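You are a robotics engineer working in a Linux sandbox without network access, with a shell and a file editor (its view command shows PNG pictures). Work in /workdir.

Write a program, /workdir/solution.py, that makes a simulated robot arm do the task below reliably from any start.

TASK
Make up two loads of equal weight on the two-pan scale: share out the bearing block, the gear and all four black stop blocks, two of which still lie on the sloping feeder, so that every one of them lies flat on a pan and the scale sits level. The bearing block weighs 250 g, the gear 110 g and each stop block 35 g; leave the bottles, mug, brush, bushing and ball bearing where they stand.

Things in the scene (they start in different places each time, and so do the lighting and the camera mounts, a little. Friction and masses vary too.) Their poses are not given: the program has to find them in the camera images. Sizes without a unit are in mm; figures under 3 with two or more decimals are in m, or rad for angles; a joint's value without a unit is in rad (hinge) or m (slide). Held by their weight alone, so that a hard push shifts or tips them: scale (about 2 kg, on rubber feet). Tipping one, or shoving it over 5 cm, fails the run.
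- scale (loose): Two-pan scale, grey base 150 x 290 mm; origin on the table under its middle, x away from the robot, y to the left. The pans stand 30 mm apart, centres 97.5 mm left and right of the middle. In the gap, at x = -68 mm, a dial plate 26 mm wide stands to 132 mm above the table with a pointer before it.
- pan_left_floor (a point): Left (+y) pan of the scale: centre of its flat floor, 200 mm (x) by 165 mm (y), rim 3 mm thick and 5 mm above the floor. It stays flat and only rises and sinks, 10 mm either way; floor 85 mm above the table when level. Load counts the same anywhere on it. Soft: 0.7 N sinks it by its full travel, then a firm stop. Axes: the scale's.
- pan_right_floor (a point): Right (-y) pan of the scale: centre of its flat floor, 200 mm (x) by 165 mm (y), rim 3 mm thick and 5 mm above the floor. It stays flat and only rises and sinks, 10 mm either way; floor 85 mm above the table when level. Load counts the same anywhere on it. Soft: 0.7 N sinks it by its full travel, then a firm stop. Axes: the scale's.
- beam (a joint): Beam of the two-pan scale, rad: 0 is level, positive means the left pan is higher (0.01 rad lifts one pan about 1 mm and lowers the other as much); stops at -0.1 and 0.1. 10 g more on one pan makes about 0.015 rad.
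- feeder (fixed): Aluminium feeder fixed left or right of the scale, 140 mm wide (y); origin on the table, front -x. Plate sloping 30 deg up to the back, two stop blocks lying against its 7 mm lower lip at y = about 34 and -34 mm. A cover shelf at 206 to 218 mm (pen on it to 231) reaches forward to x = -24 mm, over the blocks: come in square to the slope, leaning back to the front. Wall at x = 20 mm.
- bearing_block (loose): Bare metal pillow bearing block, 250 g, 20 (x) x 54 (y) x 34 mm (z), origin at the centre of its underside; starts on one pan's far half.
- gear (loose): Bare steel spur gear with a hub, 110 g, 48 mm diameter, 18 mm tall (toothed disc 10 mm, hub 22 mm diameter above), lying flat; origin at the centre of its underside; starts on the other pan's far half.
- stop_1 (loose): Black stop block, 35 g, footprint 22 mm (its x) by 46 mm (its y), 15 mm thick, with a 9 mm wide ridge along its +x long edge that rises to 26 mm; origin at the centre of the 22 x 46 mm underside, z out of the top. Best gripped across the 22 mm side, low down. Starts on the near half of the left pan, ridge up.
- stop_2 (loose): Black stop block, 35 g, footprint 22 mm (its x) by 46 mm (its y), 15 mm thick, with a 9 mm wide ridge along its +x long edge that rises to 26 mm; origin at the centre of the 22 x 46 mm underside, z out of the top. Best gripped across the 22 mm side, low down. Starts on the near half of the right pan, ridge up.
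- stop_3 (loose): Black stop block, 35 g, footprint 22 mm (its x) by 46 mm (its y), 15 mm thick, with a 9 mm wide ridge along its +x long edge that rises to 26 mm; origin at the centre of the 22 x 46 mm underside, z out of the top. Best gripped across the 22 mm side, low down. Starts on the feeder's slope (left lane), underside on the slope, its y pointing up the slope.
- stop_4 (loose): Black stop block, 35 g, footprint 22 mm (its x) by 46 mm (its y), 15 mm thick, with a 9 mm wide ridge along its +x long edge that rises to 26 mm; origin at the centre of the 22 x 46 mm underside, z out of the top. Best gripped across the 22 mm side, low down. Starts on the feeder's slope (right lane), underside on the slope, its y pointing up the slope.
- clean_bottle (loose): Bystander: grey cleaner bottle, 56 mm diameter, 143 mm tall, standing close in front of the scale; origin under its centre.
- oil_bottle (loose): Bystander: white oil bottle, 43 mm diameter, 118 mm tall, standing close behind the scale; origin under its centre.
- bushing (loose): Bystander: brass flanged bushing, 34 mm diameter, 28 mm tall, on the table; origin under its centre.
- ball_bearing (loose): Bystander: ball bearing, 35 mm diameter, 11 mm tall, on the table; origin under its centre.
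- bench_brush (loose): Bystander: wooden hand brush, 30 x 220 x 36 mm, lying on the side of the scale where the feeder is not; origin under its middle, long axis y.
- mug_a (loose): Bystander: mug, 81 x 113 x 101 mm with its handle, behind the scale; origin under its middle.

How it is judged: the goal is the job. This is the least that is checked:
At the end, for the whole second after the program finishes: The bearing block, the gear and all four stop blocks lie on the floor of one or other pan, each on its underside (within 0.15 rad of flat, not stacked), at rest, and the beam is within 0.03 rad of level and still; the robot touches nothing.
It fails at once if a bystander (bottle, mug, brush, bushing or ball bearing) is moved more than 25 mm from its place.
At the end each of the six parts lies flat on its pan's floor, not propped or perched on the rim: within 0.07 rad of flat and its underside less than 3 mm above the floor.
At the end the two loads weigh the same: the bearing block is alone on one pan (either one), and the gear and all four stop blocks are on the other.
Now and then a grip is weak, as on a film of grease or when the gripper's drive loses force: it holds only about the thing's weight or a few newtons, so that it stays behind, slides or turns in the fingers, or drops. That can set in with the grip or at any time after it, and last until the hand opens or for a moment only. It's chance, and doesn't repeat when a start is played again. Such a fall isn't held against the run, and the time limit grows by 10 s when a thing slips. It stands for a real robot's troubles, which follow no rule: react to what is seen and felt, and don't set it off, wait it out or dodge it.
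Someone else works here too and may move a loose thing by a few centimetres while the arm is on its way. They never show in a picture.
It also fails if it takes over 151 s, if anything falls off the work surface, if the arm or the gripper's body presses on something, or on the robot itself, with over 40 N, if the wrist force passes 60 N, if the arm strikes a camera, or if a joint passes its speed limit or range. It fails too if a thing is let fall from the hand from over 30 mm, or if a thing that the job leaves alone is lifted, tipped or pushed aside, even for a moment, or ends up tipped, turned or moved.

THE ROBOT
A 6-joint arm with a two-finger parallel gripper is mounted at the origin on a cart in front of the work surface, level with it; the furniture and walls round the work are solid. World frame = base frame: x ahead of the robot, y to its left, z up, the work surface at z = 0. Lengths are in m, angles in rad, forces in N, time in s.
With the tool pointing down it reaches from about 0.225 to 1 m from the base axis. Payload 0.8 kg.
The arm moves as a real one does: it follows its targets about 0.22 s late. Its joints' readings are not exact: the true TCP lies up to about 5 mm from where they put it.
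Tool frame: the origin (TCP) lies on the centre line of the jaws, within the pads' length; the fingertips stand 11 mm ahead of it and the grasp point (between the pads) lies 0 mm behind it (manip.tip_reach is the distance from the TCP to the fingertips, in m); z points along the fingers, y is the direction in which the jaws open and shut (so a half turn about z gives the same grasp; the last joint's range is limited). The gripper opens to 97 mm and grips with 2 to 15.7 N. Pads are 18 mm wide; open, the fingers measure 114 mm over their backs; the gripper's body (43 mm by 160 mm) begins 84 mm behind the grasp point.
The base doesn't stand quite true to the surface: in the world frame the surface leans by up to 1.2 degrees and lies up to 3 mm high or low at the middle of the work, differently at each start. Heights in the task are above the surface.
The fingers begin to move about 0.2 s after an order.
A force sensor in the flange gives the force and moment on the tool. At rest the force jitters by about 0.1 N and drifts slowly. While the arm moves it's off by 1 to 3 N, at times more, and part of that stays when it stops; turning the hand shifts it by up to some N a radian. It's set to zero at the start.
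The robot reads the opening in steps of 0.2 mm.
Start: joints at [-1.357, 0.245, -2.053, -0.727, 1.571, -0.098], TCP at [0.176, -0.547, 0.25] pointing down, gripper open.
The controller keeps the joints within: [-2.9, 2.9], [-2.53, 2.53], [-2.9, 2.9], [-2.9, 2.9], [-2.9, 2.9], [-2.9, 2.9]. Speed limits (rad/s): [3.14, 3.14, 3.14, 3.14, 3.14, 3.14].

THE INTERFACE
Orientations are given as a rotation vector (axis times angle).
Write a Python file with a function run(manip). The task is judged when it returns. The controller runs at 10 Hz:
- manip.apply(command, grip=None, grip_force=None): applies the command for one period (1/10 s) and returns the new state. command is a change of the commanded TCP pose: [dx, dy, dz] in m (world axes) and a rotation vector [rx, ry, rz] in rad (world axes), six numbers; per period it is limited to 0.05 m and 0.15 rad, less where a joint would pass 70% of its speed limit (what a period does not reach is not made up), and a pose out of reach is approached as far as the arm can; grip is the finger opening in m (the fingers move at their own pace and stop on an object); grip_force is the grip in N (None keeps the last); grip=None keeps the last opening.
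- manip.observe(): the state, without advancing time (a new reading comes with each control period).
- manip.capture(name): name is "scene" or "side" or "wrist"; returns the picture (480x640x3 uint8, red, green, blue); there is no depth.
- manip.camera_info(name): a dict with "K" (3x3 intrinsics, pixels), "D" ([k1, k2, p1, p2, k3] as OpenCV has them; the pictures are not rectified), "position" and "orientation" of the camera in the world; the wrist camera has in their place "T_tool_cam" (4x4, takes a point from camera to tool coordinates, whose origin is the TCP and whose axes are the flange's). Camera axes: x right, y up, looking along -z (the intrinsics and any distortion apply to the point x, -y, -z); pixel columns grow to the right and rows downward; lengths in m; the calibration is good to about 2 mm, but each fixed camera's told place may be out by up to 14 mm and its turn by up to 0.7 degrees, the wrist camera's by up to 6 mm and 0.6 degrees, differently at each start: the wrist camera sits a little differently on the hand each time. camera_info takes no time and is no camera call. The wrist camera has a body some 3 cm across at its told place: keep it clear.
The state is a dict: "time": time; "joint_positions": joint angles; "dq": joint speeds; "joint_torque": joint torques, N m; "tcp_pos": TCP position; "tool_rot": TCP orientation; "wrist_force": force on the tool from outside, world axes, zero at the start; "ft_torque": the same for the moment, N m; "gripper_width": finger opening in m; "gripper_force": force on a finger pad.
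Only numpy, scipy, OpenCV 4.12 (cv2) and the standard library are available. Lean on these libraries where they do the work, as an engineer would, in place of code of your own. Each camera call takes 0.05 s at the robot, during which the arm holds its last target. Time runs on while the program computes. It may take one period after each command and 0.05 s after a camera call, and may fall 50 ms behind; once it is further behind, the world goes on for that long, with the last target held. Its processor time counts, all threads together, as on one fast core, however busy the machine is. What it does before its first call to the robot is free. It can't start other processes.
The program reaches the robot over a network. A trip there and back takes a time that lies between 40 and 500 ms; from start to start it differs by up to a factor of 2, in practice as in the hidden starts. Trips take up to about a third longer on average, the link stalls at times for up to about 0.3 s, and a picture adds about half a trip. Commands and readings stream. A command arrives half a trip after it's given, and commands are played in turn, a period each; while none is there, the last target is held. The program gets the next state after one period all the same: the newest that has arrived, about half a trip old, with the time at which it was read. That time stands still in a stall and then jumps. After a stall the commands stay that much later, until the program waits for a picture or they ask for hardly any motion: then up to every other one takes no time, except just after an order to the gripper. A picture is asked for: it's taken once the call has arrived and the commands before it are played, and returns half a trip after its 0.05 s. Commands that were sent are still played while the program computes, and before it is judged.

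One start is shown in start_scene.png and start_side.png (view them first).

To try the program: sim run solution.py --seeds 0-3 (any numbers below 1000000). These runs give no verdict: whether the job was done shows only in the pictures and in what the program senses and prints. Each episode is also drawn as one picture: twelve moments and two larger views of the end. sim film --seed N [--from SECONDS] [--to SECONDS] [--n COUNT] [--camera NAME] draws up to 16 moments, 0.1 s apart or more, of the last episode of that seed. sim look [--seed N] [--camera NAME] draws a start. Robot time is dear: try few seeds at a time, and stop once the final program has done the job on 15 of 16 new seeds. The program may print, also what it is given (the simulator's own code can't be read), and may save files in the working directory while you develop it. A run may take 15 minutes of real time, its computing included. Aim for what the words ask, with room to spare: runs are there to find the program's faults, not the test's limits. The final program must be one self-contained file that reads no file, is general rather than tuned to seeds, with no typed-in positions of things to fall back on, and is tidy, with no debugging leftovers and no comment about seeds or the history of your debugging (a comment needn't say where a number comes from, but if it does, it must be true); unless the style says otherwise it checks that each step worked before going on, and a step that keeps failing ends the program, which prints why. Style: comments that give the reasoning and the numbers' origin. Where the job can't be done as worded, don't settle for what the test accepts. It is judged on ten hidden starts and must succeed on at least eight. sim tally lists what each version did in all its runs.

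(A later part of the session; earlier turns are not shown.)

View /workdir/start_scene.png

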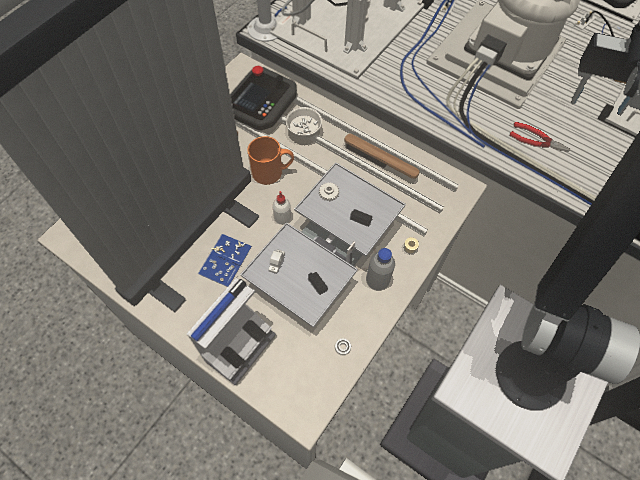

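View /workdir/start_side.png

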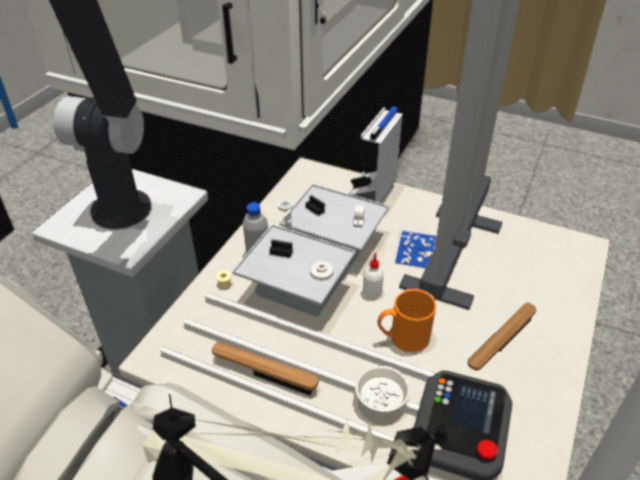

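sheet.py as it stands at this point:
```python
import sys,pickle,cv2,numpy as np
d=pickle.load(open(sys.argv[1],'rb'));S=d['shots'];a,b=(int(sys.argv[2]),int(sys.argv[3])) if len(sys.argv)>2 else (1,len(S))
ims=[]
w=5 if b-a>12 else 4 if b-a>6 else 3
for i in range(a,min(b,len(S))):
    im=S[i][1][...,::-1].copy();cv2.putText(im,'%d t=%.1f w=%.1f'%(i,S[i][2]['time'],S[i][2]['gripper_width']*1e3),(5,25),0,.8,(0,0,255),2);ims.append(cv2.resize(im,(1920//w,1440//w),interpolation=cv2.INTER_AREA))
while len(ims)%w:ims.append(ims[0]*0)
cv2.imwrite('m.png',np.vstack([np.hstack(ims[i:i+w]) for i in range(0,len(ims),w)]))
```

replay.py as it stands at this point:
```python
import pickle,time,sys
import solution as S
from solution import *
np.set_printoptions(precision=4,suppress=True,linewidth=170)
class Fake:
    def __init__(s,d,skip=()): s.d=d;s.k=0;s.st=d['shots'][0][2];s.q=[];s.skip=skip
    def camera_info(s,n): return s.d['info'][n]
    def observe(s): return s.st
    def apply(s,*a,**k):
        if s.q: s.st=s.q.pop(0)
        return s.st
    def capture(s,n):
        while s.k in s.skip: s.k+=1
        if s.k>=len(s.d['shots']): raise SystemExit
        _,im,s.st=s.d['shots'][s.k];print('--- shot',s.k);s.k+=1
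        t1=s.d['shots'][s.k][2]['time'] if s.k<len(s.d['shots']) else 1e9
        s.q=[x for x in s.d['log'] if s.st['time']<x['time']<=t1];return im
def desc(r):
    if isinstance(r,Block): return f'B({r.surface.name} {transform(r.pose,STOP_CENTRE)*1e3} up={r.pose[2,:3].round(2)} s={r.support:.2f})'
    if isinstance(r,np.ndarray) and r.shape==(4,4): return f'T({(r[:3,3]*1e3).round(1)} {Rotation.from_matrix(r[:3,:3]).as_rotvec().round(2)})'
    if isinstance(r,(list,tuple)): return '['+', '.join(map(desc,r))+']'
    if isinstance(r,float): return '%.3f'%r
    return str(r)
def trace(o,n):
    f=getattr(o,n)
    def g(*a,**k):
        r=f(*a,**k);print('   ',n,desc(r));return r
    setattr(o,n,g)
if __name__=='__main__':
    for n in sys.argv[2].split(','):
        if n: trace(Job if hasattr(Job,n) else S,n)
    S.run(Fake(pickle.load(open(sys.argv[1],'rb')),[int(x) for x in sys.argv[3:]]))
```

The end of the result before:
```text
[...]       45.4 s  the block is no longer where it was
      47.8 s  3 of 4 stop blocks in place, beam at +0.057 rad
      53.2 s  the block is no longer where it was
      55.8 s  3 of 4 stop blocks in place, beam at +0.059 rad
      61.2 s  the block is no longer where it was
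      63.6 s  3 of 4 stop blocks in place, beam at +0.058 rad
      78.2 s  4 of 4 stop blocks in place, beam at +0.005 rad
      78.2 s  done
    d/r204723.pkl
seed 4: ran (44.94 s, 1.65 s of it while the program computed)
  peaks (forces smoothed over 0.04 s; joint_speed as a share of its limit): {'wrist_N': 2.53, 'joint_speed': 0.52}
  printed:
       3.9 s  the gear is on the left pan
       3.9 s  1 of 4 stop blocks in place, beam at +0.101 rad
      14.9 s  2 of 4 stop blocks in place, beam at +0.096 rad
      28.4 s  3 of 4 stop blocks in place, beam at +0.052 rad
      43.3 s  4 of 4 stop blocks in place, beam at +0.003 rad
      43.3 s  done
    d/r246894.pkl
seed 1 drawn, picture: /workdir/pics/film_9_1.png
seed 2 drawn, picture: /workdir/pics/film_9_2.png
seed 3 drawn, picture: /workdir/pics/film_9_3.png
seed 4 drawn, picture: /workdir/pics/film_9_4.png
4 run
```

```bash
cd /workdir; python3 sheet.py d/r204723.pkl; python3 replay.py d/r204723.pkl fit_scale,fit_block,look_in_hand,plan_grasp,find_metal | cut -c1-150; python3 - <<'E'
import pickle,numpy as np
for f,a,b in(('r261106',19.5,23.2),('r204723',8,14)):
  d=pickle.load(open(f'd/{f}.pkl','rb'))
  for s in d['log']:
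    if a<s['time']<b:print('%.2f'%s['time'],(s['tcp_pos']*1e3).round(),'%.1f %.1f'%(s['gripper_width']*1e3,s['gripper_force']),s['wrist_force'].round(1))
E
```

View /workdir/m.png

```text
--- shot 0
--- shot 1
    fit_scale [T([520.4  15.2  -9.7] [ 0.01 -0.01  0.03]), 0.094, 0.902]
    fit_scale [T([520.5  15.2  -9.6] [ 0.01 -0.01  0.03]), 0.093, 0.920]
    fit_scale [T([520.4  15.2  -9.6] [ 0.01 -0.01  0.03]), 0.094, 0.929]
   4.2 s  the gear is on the left pan
    fit_block [T([464.7 -73.4  64.5] [ 0.01 -0.01  1.3 ]), 1.000]
    fit_block [T([480.9  78.   85.3] [ 0.01 -0.01  1.47]), 0.981]
    find_metal [0.479, T([573.7  81.5  85.9] [ 0.01 -0.01  0.03])]
    find_metal [0.496, T([577.4 -57.8  65.4] [-0.01 -0.02  2.99])]
   4.2 s  1 of 4 stop blocks in place, beam at +0.094 rad
    plan_grasp [T([465.  -72.2  81. ] [-3.1   0.43 -0.  ]), 0.022, 0.022]
--- shot 2
    fit_block [T([465.4 -71.1  68.7] [ 0.01 -0.01  1.29]), 0.159]
    fit_block [T([463.7 -79.7  69.9] [ 0.   -0.01  1.29]), 0.974]
    plan_grasp [T([464.  -78.4  86.5] [-3.1   0.44 -0.  ]), 0.022, 0.022]
--- shot 3
    fit_block [T([464.7 -78.2  71.9] [-0.   -0.01  1.3 ]), 1.000]
    plan_grasp [T([465.  -76.7  88.5] [-3.11  0.43 -0.  ]), 0.022, 0.022]
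--- shot 4
    fit_block [T([588.9 140.6 121.2] [-0.05 -0.01  0.02]), 0.963]
    look_in_hand T([ 0.2  0.3 19.4] [ 2.19 -2.18 -0.08])
  13.8 s  the block has shifted in the fingers
    fit_scale [T([520.4  11.3  -8.1] [ 0.01 -0.01  0.01]), 0.100, 0.934]
    fit_block [T([483.   74.3  91.2] [-0.01 -0.02  1.45]), 0.993]
    find_metal [0.612, T([572.6  78.1  88.4] [ 0.01 -0.01  0.01])]
--- shot 5
    fit_block [T([589.  144.8 125.1] [ 0.01 -0.01  0.01]), 0.962]
    look_in_hand T([ 0.1  0.3 19.6] [ 2.19 -2.18 -0.08])
    fit_scale [T([521.9  18.3 -17.2] [ 0.01 -0.01  0.02]), 0.100, 0.670]
    fit_block [T([476.4  80.2  72.7] [-0.   -0.02  1.64]), 0.187]
  15.5 s  something has been moved; surveying again
--- shot 6
    fit_scale [T([520.3  17.6 -22.8] [ 0.02 -0.01  0.02]), 0.102, 0.473]
    fit_scale [T([518.5  10.5  -9.1] [ 0.01 -0.01  0.02]), 0.068, 0.825]
    fit_scale [T([518.5  10.   -7.3] [ 0.01 -0.01  0.02]), 0.093, 0.927]
    fit_scale [T([518.5  10.   -7.3] [ 0.01 -0.01  0.02]), 0.093, 0.930]
    fit_block [T([478.9  73.   87.4] [ 0.   -0.02  1.47]), 1.000]
    find_metal [0.527, T([571.7  76.1  88.3] [ 0.01 -0.01  0.02])]
    find_metal [0.492, T([574.8 -63.2  68.1] [-0.01 -0.02  2.99])]
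--- shot 7
    fit_block [T([578.7 133.9 125.8] [-0.01 -0.02  1.59]), 1.000]
    look_in_hand T([-0.   0.2 20.2] [ 2.19 -2.18 -0.08])
    fit_scale [T([520.   11.1  -7.6] [ 0.02 -0.01  0.02]), 0.095, 0.724]
    find_metal [0.285, T([573.5  78.   88.5] [ 0.02 -0.01  0.02])]
--- shot 8
    fit_scale [T([515.4   8.8  -7.4] [ 0.01 -0.01  0.02]), 0.092, 0.917]
    fit_block [T([476.3  71.9  87.4] [ 0.01 -0.02  1.46]), 1.000]
    fit_block [T([576.  135.5  89. ] [ 0.   -0.02  1.6 ]), 0.925]
    find_metal [0.510, T([569.   74.5  88. ] [ 0.01 -0.01  0.02])]
    find_metal [0.487, T([571.7 -64.7  67.8] [-0.01 -0.02  2.99])]
  25.7 s  2 of 4 stop blocks in place, beam at +0.092 rad
--- shot 9
    fit_block [T([573.7 349.5  52.8] [ 0.41 -0.42 -1.6 ]), 1.000]
    fit_block [T([568.2 281.4  54.8] [ 0.4  -0.43 -1.6 ]), 0.986]
    plan_grasp [T([559.2 280.5  70.3] [ 2.93 -0.11  1.07]), 0.022, 0.022]
--- shot 10
    fit_block [T([569.5 277.3  55.3] [ 0.41 -0.42 -1.6 ]), 0.955]
    plan_grasp [T([560.4 276.3  70.7] [ 2.94 -0.1   1.07]), 0.022, 0.022]
--- shot 11
    fit_block [T([520.4 156.8 121.6] [ 0.04 -0.01 -1.55]), 0.986]
    look_in_hand T([-2.5  0.3 16.6] [2.15 2.15 0.17])
    fit_scale [T([518.9   8.   -5.9] [ 0.01 -0.01  0.02]), 0.099, 0.947]
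    fit_block [T([479.7  70.6  87.7] [-0.   -0.01  1.46]), 1.000]
    fit_block [T([579.6 134.9  93.8] [ 0.01 -0.02  1.59]), 1.000]
    find_metal [0.686, T([572.5  77.3  90. ] [ 0.01 -0.01  0.02])]
--- shot 12
    fit_scale [T([519.6   8.1  -5.6] [ 0.01 -0.01  0.02]), 0.060, 0.905]
    fit_block [T([480.4  71.3  85.9] [ 0.   -0.02  1.46]), 0.964]
    fit_block [T([580.5 134.6  87.8] [ 0.   -0.02  1.6 ]), 0.882]
    fit_block [T([524.6 155.1  87.2] [ 0.02  0.   -1.57]), 1.000]
    find_metal [0.547, T([573.1  73.8  86.7] [ 0.01 -0.01  0.02])]
    find_metal [0.490, T([575.4 -65.6  73.1] [-0.01 -0.02  2.98])]
  40.0 s  3 of 4 stop blocks in place, beam at +0.060 rad
--- shot 13
    fit_block [T([572.7 347.9  52.7] [ 0.41 -0.42 -1.6 ]), 1.000]
    fit_block [T([549.5 268.6  -3.2] [-0.02 -0.52 -0.06]), 0.662]
    fit_block [T([538.8 276.1  37.2] [-0.8   0.04  2.98]), 0.392]
    fit_block [T([534.1 277.7  55.9] [ 0.08  2.63 -0.03]), 0.420]
    fit_block [T([544.2 276.4  47.1] [-2.7   0.1   1.56]), 0.532]
    plan_grasp [T([541.9 269.3  13. ] [ 2.92 -0.09  1.06]), 0.046, 0.022]
--- shot 14
    fit_block [T([549.3 266.7  -2.6] [-0.02 -0.52 -0.08]), 0.311]
    fit_block [T([550.5 267.2  -2.4] [ 0.11 -0.81 -0.14]), 0.485]
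  45.4 s  the block is no longer where it was
--- shot 15
    fit_scale [T([518.9  10.1  -7.3] [ 0.01 -0.01  0.02]), 0.057, 0.917]
    fit_block [T([479.4  73.   84. ] [ 0.   -0.02  1.47]), 1.000]
    fit_block [T([578.9 137.   86.1] [ 0.   -0.02  1.61]), 0.912]
    fit_block [T([522.9 157.1  85.4] [ 0.02  0.   -1.56]), 1.000]
    find_metal [0.532, T([572.   76.1  84.8] [ 0.01 -0.01  0.02])]
    find_metal [0.483, T([575.3 -61.7  71.6] [-0.01 -0.02  2.99])]
  47.8 s  3 of 4 stop blocks in place, beam at +0.057 rad
--- shot 16
    fit_block [T([573.3 348.4  53.4] [ 0.41 -0.42 -1.59]), 1.000]
    fit_block [T([548.6 270.6   4.2] [-0.02 -0.53 -0.07]), 0.655]
    fit_block [T([539.7 276.4  37. ] [-0.79  0.04  2.97]), 0.392]
    fit_block [T([534.4 278.7  57.5] [ 0.07  2.61 -0.04]), 0.465]
    fit_block [T([546.1 275.6  43. ] [-2.69  0.1   1.55]), 0.548]
    plan_grasp [T([541.6 271.2  19.3] [ 3.01 -0.11  0.81]), 0.046, 0.022]
--- shot 17
    fit_block [T([549.4 263.7   5.2] [-0.02 -0.53 -0.07]), 0.380]
    fit_block [T([550.7 263.6   5.4] [ 0.   -0.81 -0.09]), 0.495]
  53.2 s  the block is no longer where it was
--- shot 18
    fit_scale [T([518.9   9.9  -7.3] [ 0.01 -0.01  0.02]), 0.059, 0.890]
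    fit_block [T([479.2  72.9  84.1] [ 0.   -0.02  1.47]), 0.982]
    fit_block [T([578.7 136.9  86.2] [ 0.   -0.02  1.6 ]), 0.910]
    fit_block [T([522.6 157.   85.4] [ 0.02  0.   -1.56]), 1.000]
    find_metal [0.539, T([572.   76.   84.9] [ 0.01 -0.01  0.02])]
    find_metal [0.480, T([575.3 -63.3  71.4] [-0.01 -0.02  2.99])]
  55.8 s  3 of 4 stop blocks in place, beam at +0.059 rad
--- shot 19
    fit_block [T([573.5 349.7  53.5] [ 0.41 -0.42 -1.6 ]), 1.000]
    fit_block [T([548.7 272.1   4.9] [-0.02 -0.51 -0.07]), 0.671]
    fit_block [T([548.1 275.6  22.3] [ 0.76 -0.08 -3.02]), 0.278]
    fit_block [T([533.3 281.5  63.9] [ 0.07  2.62 -0.04]), 0.427]
    fit_block [T([546.1 277.3  44.1] [-2.69  0.1   1.56]), 0.558]
    plan_grasp [T([541.9 272.7  20.1] [ 3.01 -0.1   0.81]), 0.046, 0.022]
--- shot 20
    fit_block [T([549.1 263.9   5.9] [-0.02 -0.51 -0.07]), 0.397]
    fit_block [T([550.7 264.3  11.3] [ 0.18 -0.81 -0.17]), 0.520]
  61.2 s  the block is no longer where it was
--- shot 21
    fit_scale [T([518.3   8.9  -7.3] [ 0.01 -0.01  0.03]), 0.058, 0.914]
    fit_block [T([478.2  71.5  84.2] [ 0.   -0.02  1.48]), 0.982]
    fit_block [T([577.2 136.3  86.3] [ 0.   -0.02  1.61]), 0.909]
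    fit_block [T([520.8 156.   85.4] [ 0.02  0.   -1.56]), 1.000]
    fit_block [T([411.5  -6.2  70.9] [ 0.01 -0.01 -0.25]), 0.500]
    fit_block [T([417.6  -7.2  96.9] [0.16 3.13 0.02]), 0.500]
    fit_block [T([422.   -8.7  81.9] [-2.08  0.27  2.06]), 0.464]
    fit_block [T([413.1  -6.9  70.9] [-0.01 -0.02  3.03]), 0.605]
    find_metal [0.532, T([570.9  75.4  84.8] [ 0.01 -0.01  0.03])]
    find_metal [0.485, T([575.4 -63.9  71.5] [-0.01 -0.02  3.  ])]
  63.6 s  3 of 4 stop blocks in place, beam at +0.058 rad
--- shot 22
    fit_block [T([573.2 348.5  53.5] [ 0.41 -0.42 -1.6 ]), 1.000]
    plan_grasp [T([564.1 347.5  69. ] [ 2.93 -0.1   1.07]), 0.022, 0.022]
--- shot 23
    fit_block [T([574.1 346.7  54.8] [ 0.41 -0.42 -1.6 ]), 0.977]
    plan_grasp [T([565.  345.6  70.2] [ 2.94 -0.1   1.07]), 0.022, 0.022]
--- shot 24
    fit_block [T([457.8 155.2 116.8] [ 0.03  0.   -1.54]), 1.000]
    look_in_hand T([-1.9  0.4 16. ] [2.14 2.14 0.18])
    fit_scale [T([519.3   8.   -6. ] [ 0.01 -0.01  0.02]), 0.056, 0.860]
    fit_block [T([480.6  71.   87.2] [-0.05  0.03  1.47]), 0.966]
    fit_block [T([523.7 154.5  89.4] [ 0.01 -0.01 -1.57]), 1.000]
--- shot 25
    fit_scale [T([521.1   8.7  -2.8] [ 0.01 -0.01  0.02]), 0.005, 0.923]
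    fit_block [T([481.9  71.7  83.4] [ 0.   -0.02  1.47]), 1.000]
    fit_block [T([581.6 135.4  85.7] [ 0.   -0.02  1.61]), 0.897]
    fit_block [T([525.6 155.7  84.7] [ 0.02  0.   -1.56]), 1.000]
    fit_block [T([461.5 155.3  84.2] [ 0.02  0.   -1.55]), 1.000]
    find_metal [0.580, T([574.5  74.5  84.1] [ 0.01 -0.01  0.02])]
    find_metal [0.488, T([577.3 -64.9  81.1] [-0.01 -0.02  2.99])]
  78.2 s  4 of 4 stop blocks in place, beam at +0.005 rad
  78.2 s  done
19.51 [532. 276.  99.] 43.9 0.0 [-1.5  6.1  2.5]
19.64 [532. 276.  99.] 43.9 0.0 [-1.7  5.7  2.6]
19.74 [532. 276.  99.] 43.9 0.0 [-1.9  5.8  2.6]
19.87 [532. 276.  99.] 43.9 0.0 [-1.7  6.1  2.3]
19.92 [532. 276.  98.] 43.9 0.0 [-1.8  6.1  2.7]
20.02 [533. 276.  98.] 43.9 0.0 [-2.1  6.3  2.4]
20.12 [535. 275.  97.] 43.9 0.0 [-2.2  6.8  2.6]
20.28 [539. 273.  91.] 43.9 0.0 [-2.2  6.5  2.5]
20.40 [543. 272.  86.] 43.9 0.0 [-2.2  5.9  2.3]
20.50 [546. 272.  81.] 43.9 0.0 [-1.8  6.3  2.6]
20.59 [548. 271.  77.] 43.9 0.0 [-1.9  5.5  2.9]
20.69 [550. 271.  74.] 43.9 0.0 [-2.3  5.6  3. ]
20.79 [551. 271.  72.] 43.9 0.0 [-2.1  6.3  3.1]
20.86 [551. 271.  71.] 43.9 0.0 [-2.   5.7  2.1]
20.96 [551. 271.  71.] 43.9 0.0 [-2.   6.2  2.2]
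21.07 [552. 271.  71.] 43.9 0.0 [-2.   6.2  2.7]
21.19 [552. 271.  71.] 35.8 0.0 [-1.7  6.1  2.6]
21.28 [552. 271.  71.] 23.1 0.0 [-1.7  6.2  2.5]
21.38 [552. 271.  71.] 21.7 15.0 [-2.1  5.8  2.8]
21.48 [552. 271.  71.] 21.7 15.0 [-1.9  6.3  3.1]
21.73 [552. 271.  71.] 22.0 1.1 [-1.6  5.8  2.7]
21.77 [552. 271.  71.] 22.0 1.1 [-1.8  5.8  2.4]
21.88 [552. 271.  71.] 22.0 1.1 [-1.7  5.8  2.5]
22.02 [552. 271.  71.] 22.0 1.1 [-1.9  6.   2.8]
22.07 [552. 271.  71.] 22.0 1.1 [-1.8  6.   2.7]
22.18 [552. 271.  71.] 22.0 1.1 [-1.8  5.9  2.5]
22.32 [552. 271.  71.] 22.0 1.1 [-1.7  5.7  1.7]
22.43 [550. 270.  75.] 22.0 1.1 [-1.6  6.2  1.7]
22.52 [547. 269.  83.] 11.2 0.0 [-2.   5.7  2.3]
22.61 [544. 270.  93.] 5.4 0.0 [-1.6  6.3  2.1]
22.73 [542. 270. 110.] 0.4 0.0 [-1.2  5.5  2.3]
22.82 [541. 270. 126.] 0.4 0.0 [-1.3  6.7  2.5]
22.91 [540. 266. 136.] 0.4 0.0 [-1.3  7.   2.2]
23.02 [540. 255. 146.] 0.4 0.0 [-1.   7.6  2.3]
23.12 [540. 239. 150.] 0.4 0.0 [-1.5  6.7  1.1]
8.59 [462. -79. 119.] 43.9 0.0 [-1.5  0.1 -1.2]
8.69 [462. -79. 119.] 43.9 0.0 [-1.6  0.3 -1. ]
8.80 [462. -79. 119.] 43.9 0.0 [-1.6  0.4 -0.9]
8.90 [462. -79. 119.] 43.9 0.0 [-1.9  0.3 -1.3]
9.03 [463. -79. 120.] 43.9 0.0 [-1.3  0.6 -1.2]
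9.13 [463. -79. 120.] 43.9 0.0 [-1.2  0.3 -1.2]
9.22 [463. -79. 120.] 43.9 0.0 [-1.8  0.5 -1. ]
9.32 [463. -79. 120.] 43.9 0.0 [-1.7  0.2 -1. ]
9.42 [465. -80. 121.] 43.9 0.0 [-2.   0.2 -0.3]
9.52 [466. -80. 118.] 43.9 0.0 [-1.5  0.1 -0. ]
9.62 [467. -80. 112.] 43.9 0.0 [-1.5  0.3 -0.1]
9.73 [468. -80. 106.] 43.9 0.0 [-1.4 -0.3 -0. ]
9.83 [469. -79. 101.] 43.9 0.0 [-1.5 -0.2 -0.1]
9.93 [468. -78.  96.] 43.9 0.0 [-2.  -0.4  0.6]
10.03 [467. -78.  92.] 43.9 0.0 [-1.6  0.8 -0.8]
10.11 [467. -77.  91.] 43.9 0.0 [-1.4  0.5 -0.8]
10.20 [466. -77.  90.] 43.9 0.0 [-1.6 -0.3 -0.1]
10.30 [466. -77.  90.] 43.9 0.0 [-1.5 -0.4 -0.2]
10.43 [466. -77.  89.] 35.8 0.0 [-1.9  0.2 -0.6]
10.49 [466. -77.  89.] 28.0 0.0 [-2.2 -0.2 -0. ]
10.57 [466. -77.  89.] 21.7 15.0 [-1.8  0.3 -0.1]
10.68 [466. -77.  89.] 21.7 15.0 [-1.8  0.1  0.4]
10.78 [466. -77.  89.] 21.7 15.0 [-1.9  0.1  0.6]
10.88 [466. -77.  89.] 21.7 15.0 [-1.9 -0.   0.9]
10.99 [466. -77.  89.] 21.7 15.0 [-2.   0.2  1. ]
11.08 [466. -77.  89.] 21.7 15.0 [-1.7  0.3  1.1]
11.19 [466. -77.  89.] 21.7 15.0 [-1.9  0.6  1.8]
11.28 [466. -77.  89.] 21.7 15.0 [-2.1  0.2  1.8]
11.37 [466. -77.  89.] 21.7 15.0 [-2.1  0.4  2.1]
11.51 [466. -77.  89.] 21.7 15.0 [-2.2  0.2  1.7]
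11.61 [465. -77.  89.] 21.7 15.0 [-0.5  0.1  1.6]
11.66 [464. -76.  90.] 21.7 15.0 [-1.4 -0.1 -1.3]
11.68 [463. -76.  91.] 21.7 15.0 [-1.5  0.1 -1.9]
11.78 [462. -75.  97.] 21.7 15.0 [-2.6 -0.4 -1.5]
12.01 [472. -59. 111.] 21.7 15.0 [-1.4 -0.3 -1.5]
12.07 [477. -50. 113.] 21.7 15.0 [-1.2 -0.9 -1.5]
12.18 [486. -35. 116.] 21.7 15.0 [-1.  -0.3  0.2]
12.32 [500. -12. 122.] 21.7 15.0 [-1.4  0.2 -1.1]
12.42 [510.   5. 126.] 22.0 4.7 [-0.3  0.1 -1.3]
12.53 [522.  25. 129.] 21.7 15.0 [-0.9 -0.8 -0.4]
12.63 [532.  42. 131.] 21.7 15.0 [-0.2 -0.5 -0.7]
12.72 [541.  58. 133.] 21.7 15.0 [ 0.1  0.7 -0.6]
12.82 [550.  75. 135.] 21.7 15.0 [-0.2 -0.7 -1.4]
12.82 [550.  75. 135.] 21.7 15.0 [-0.2 -0.7 -1.4]
```

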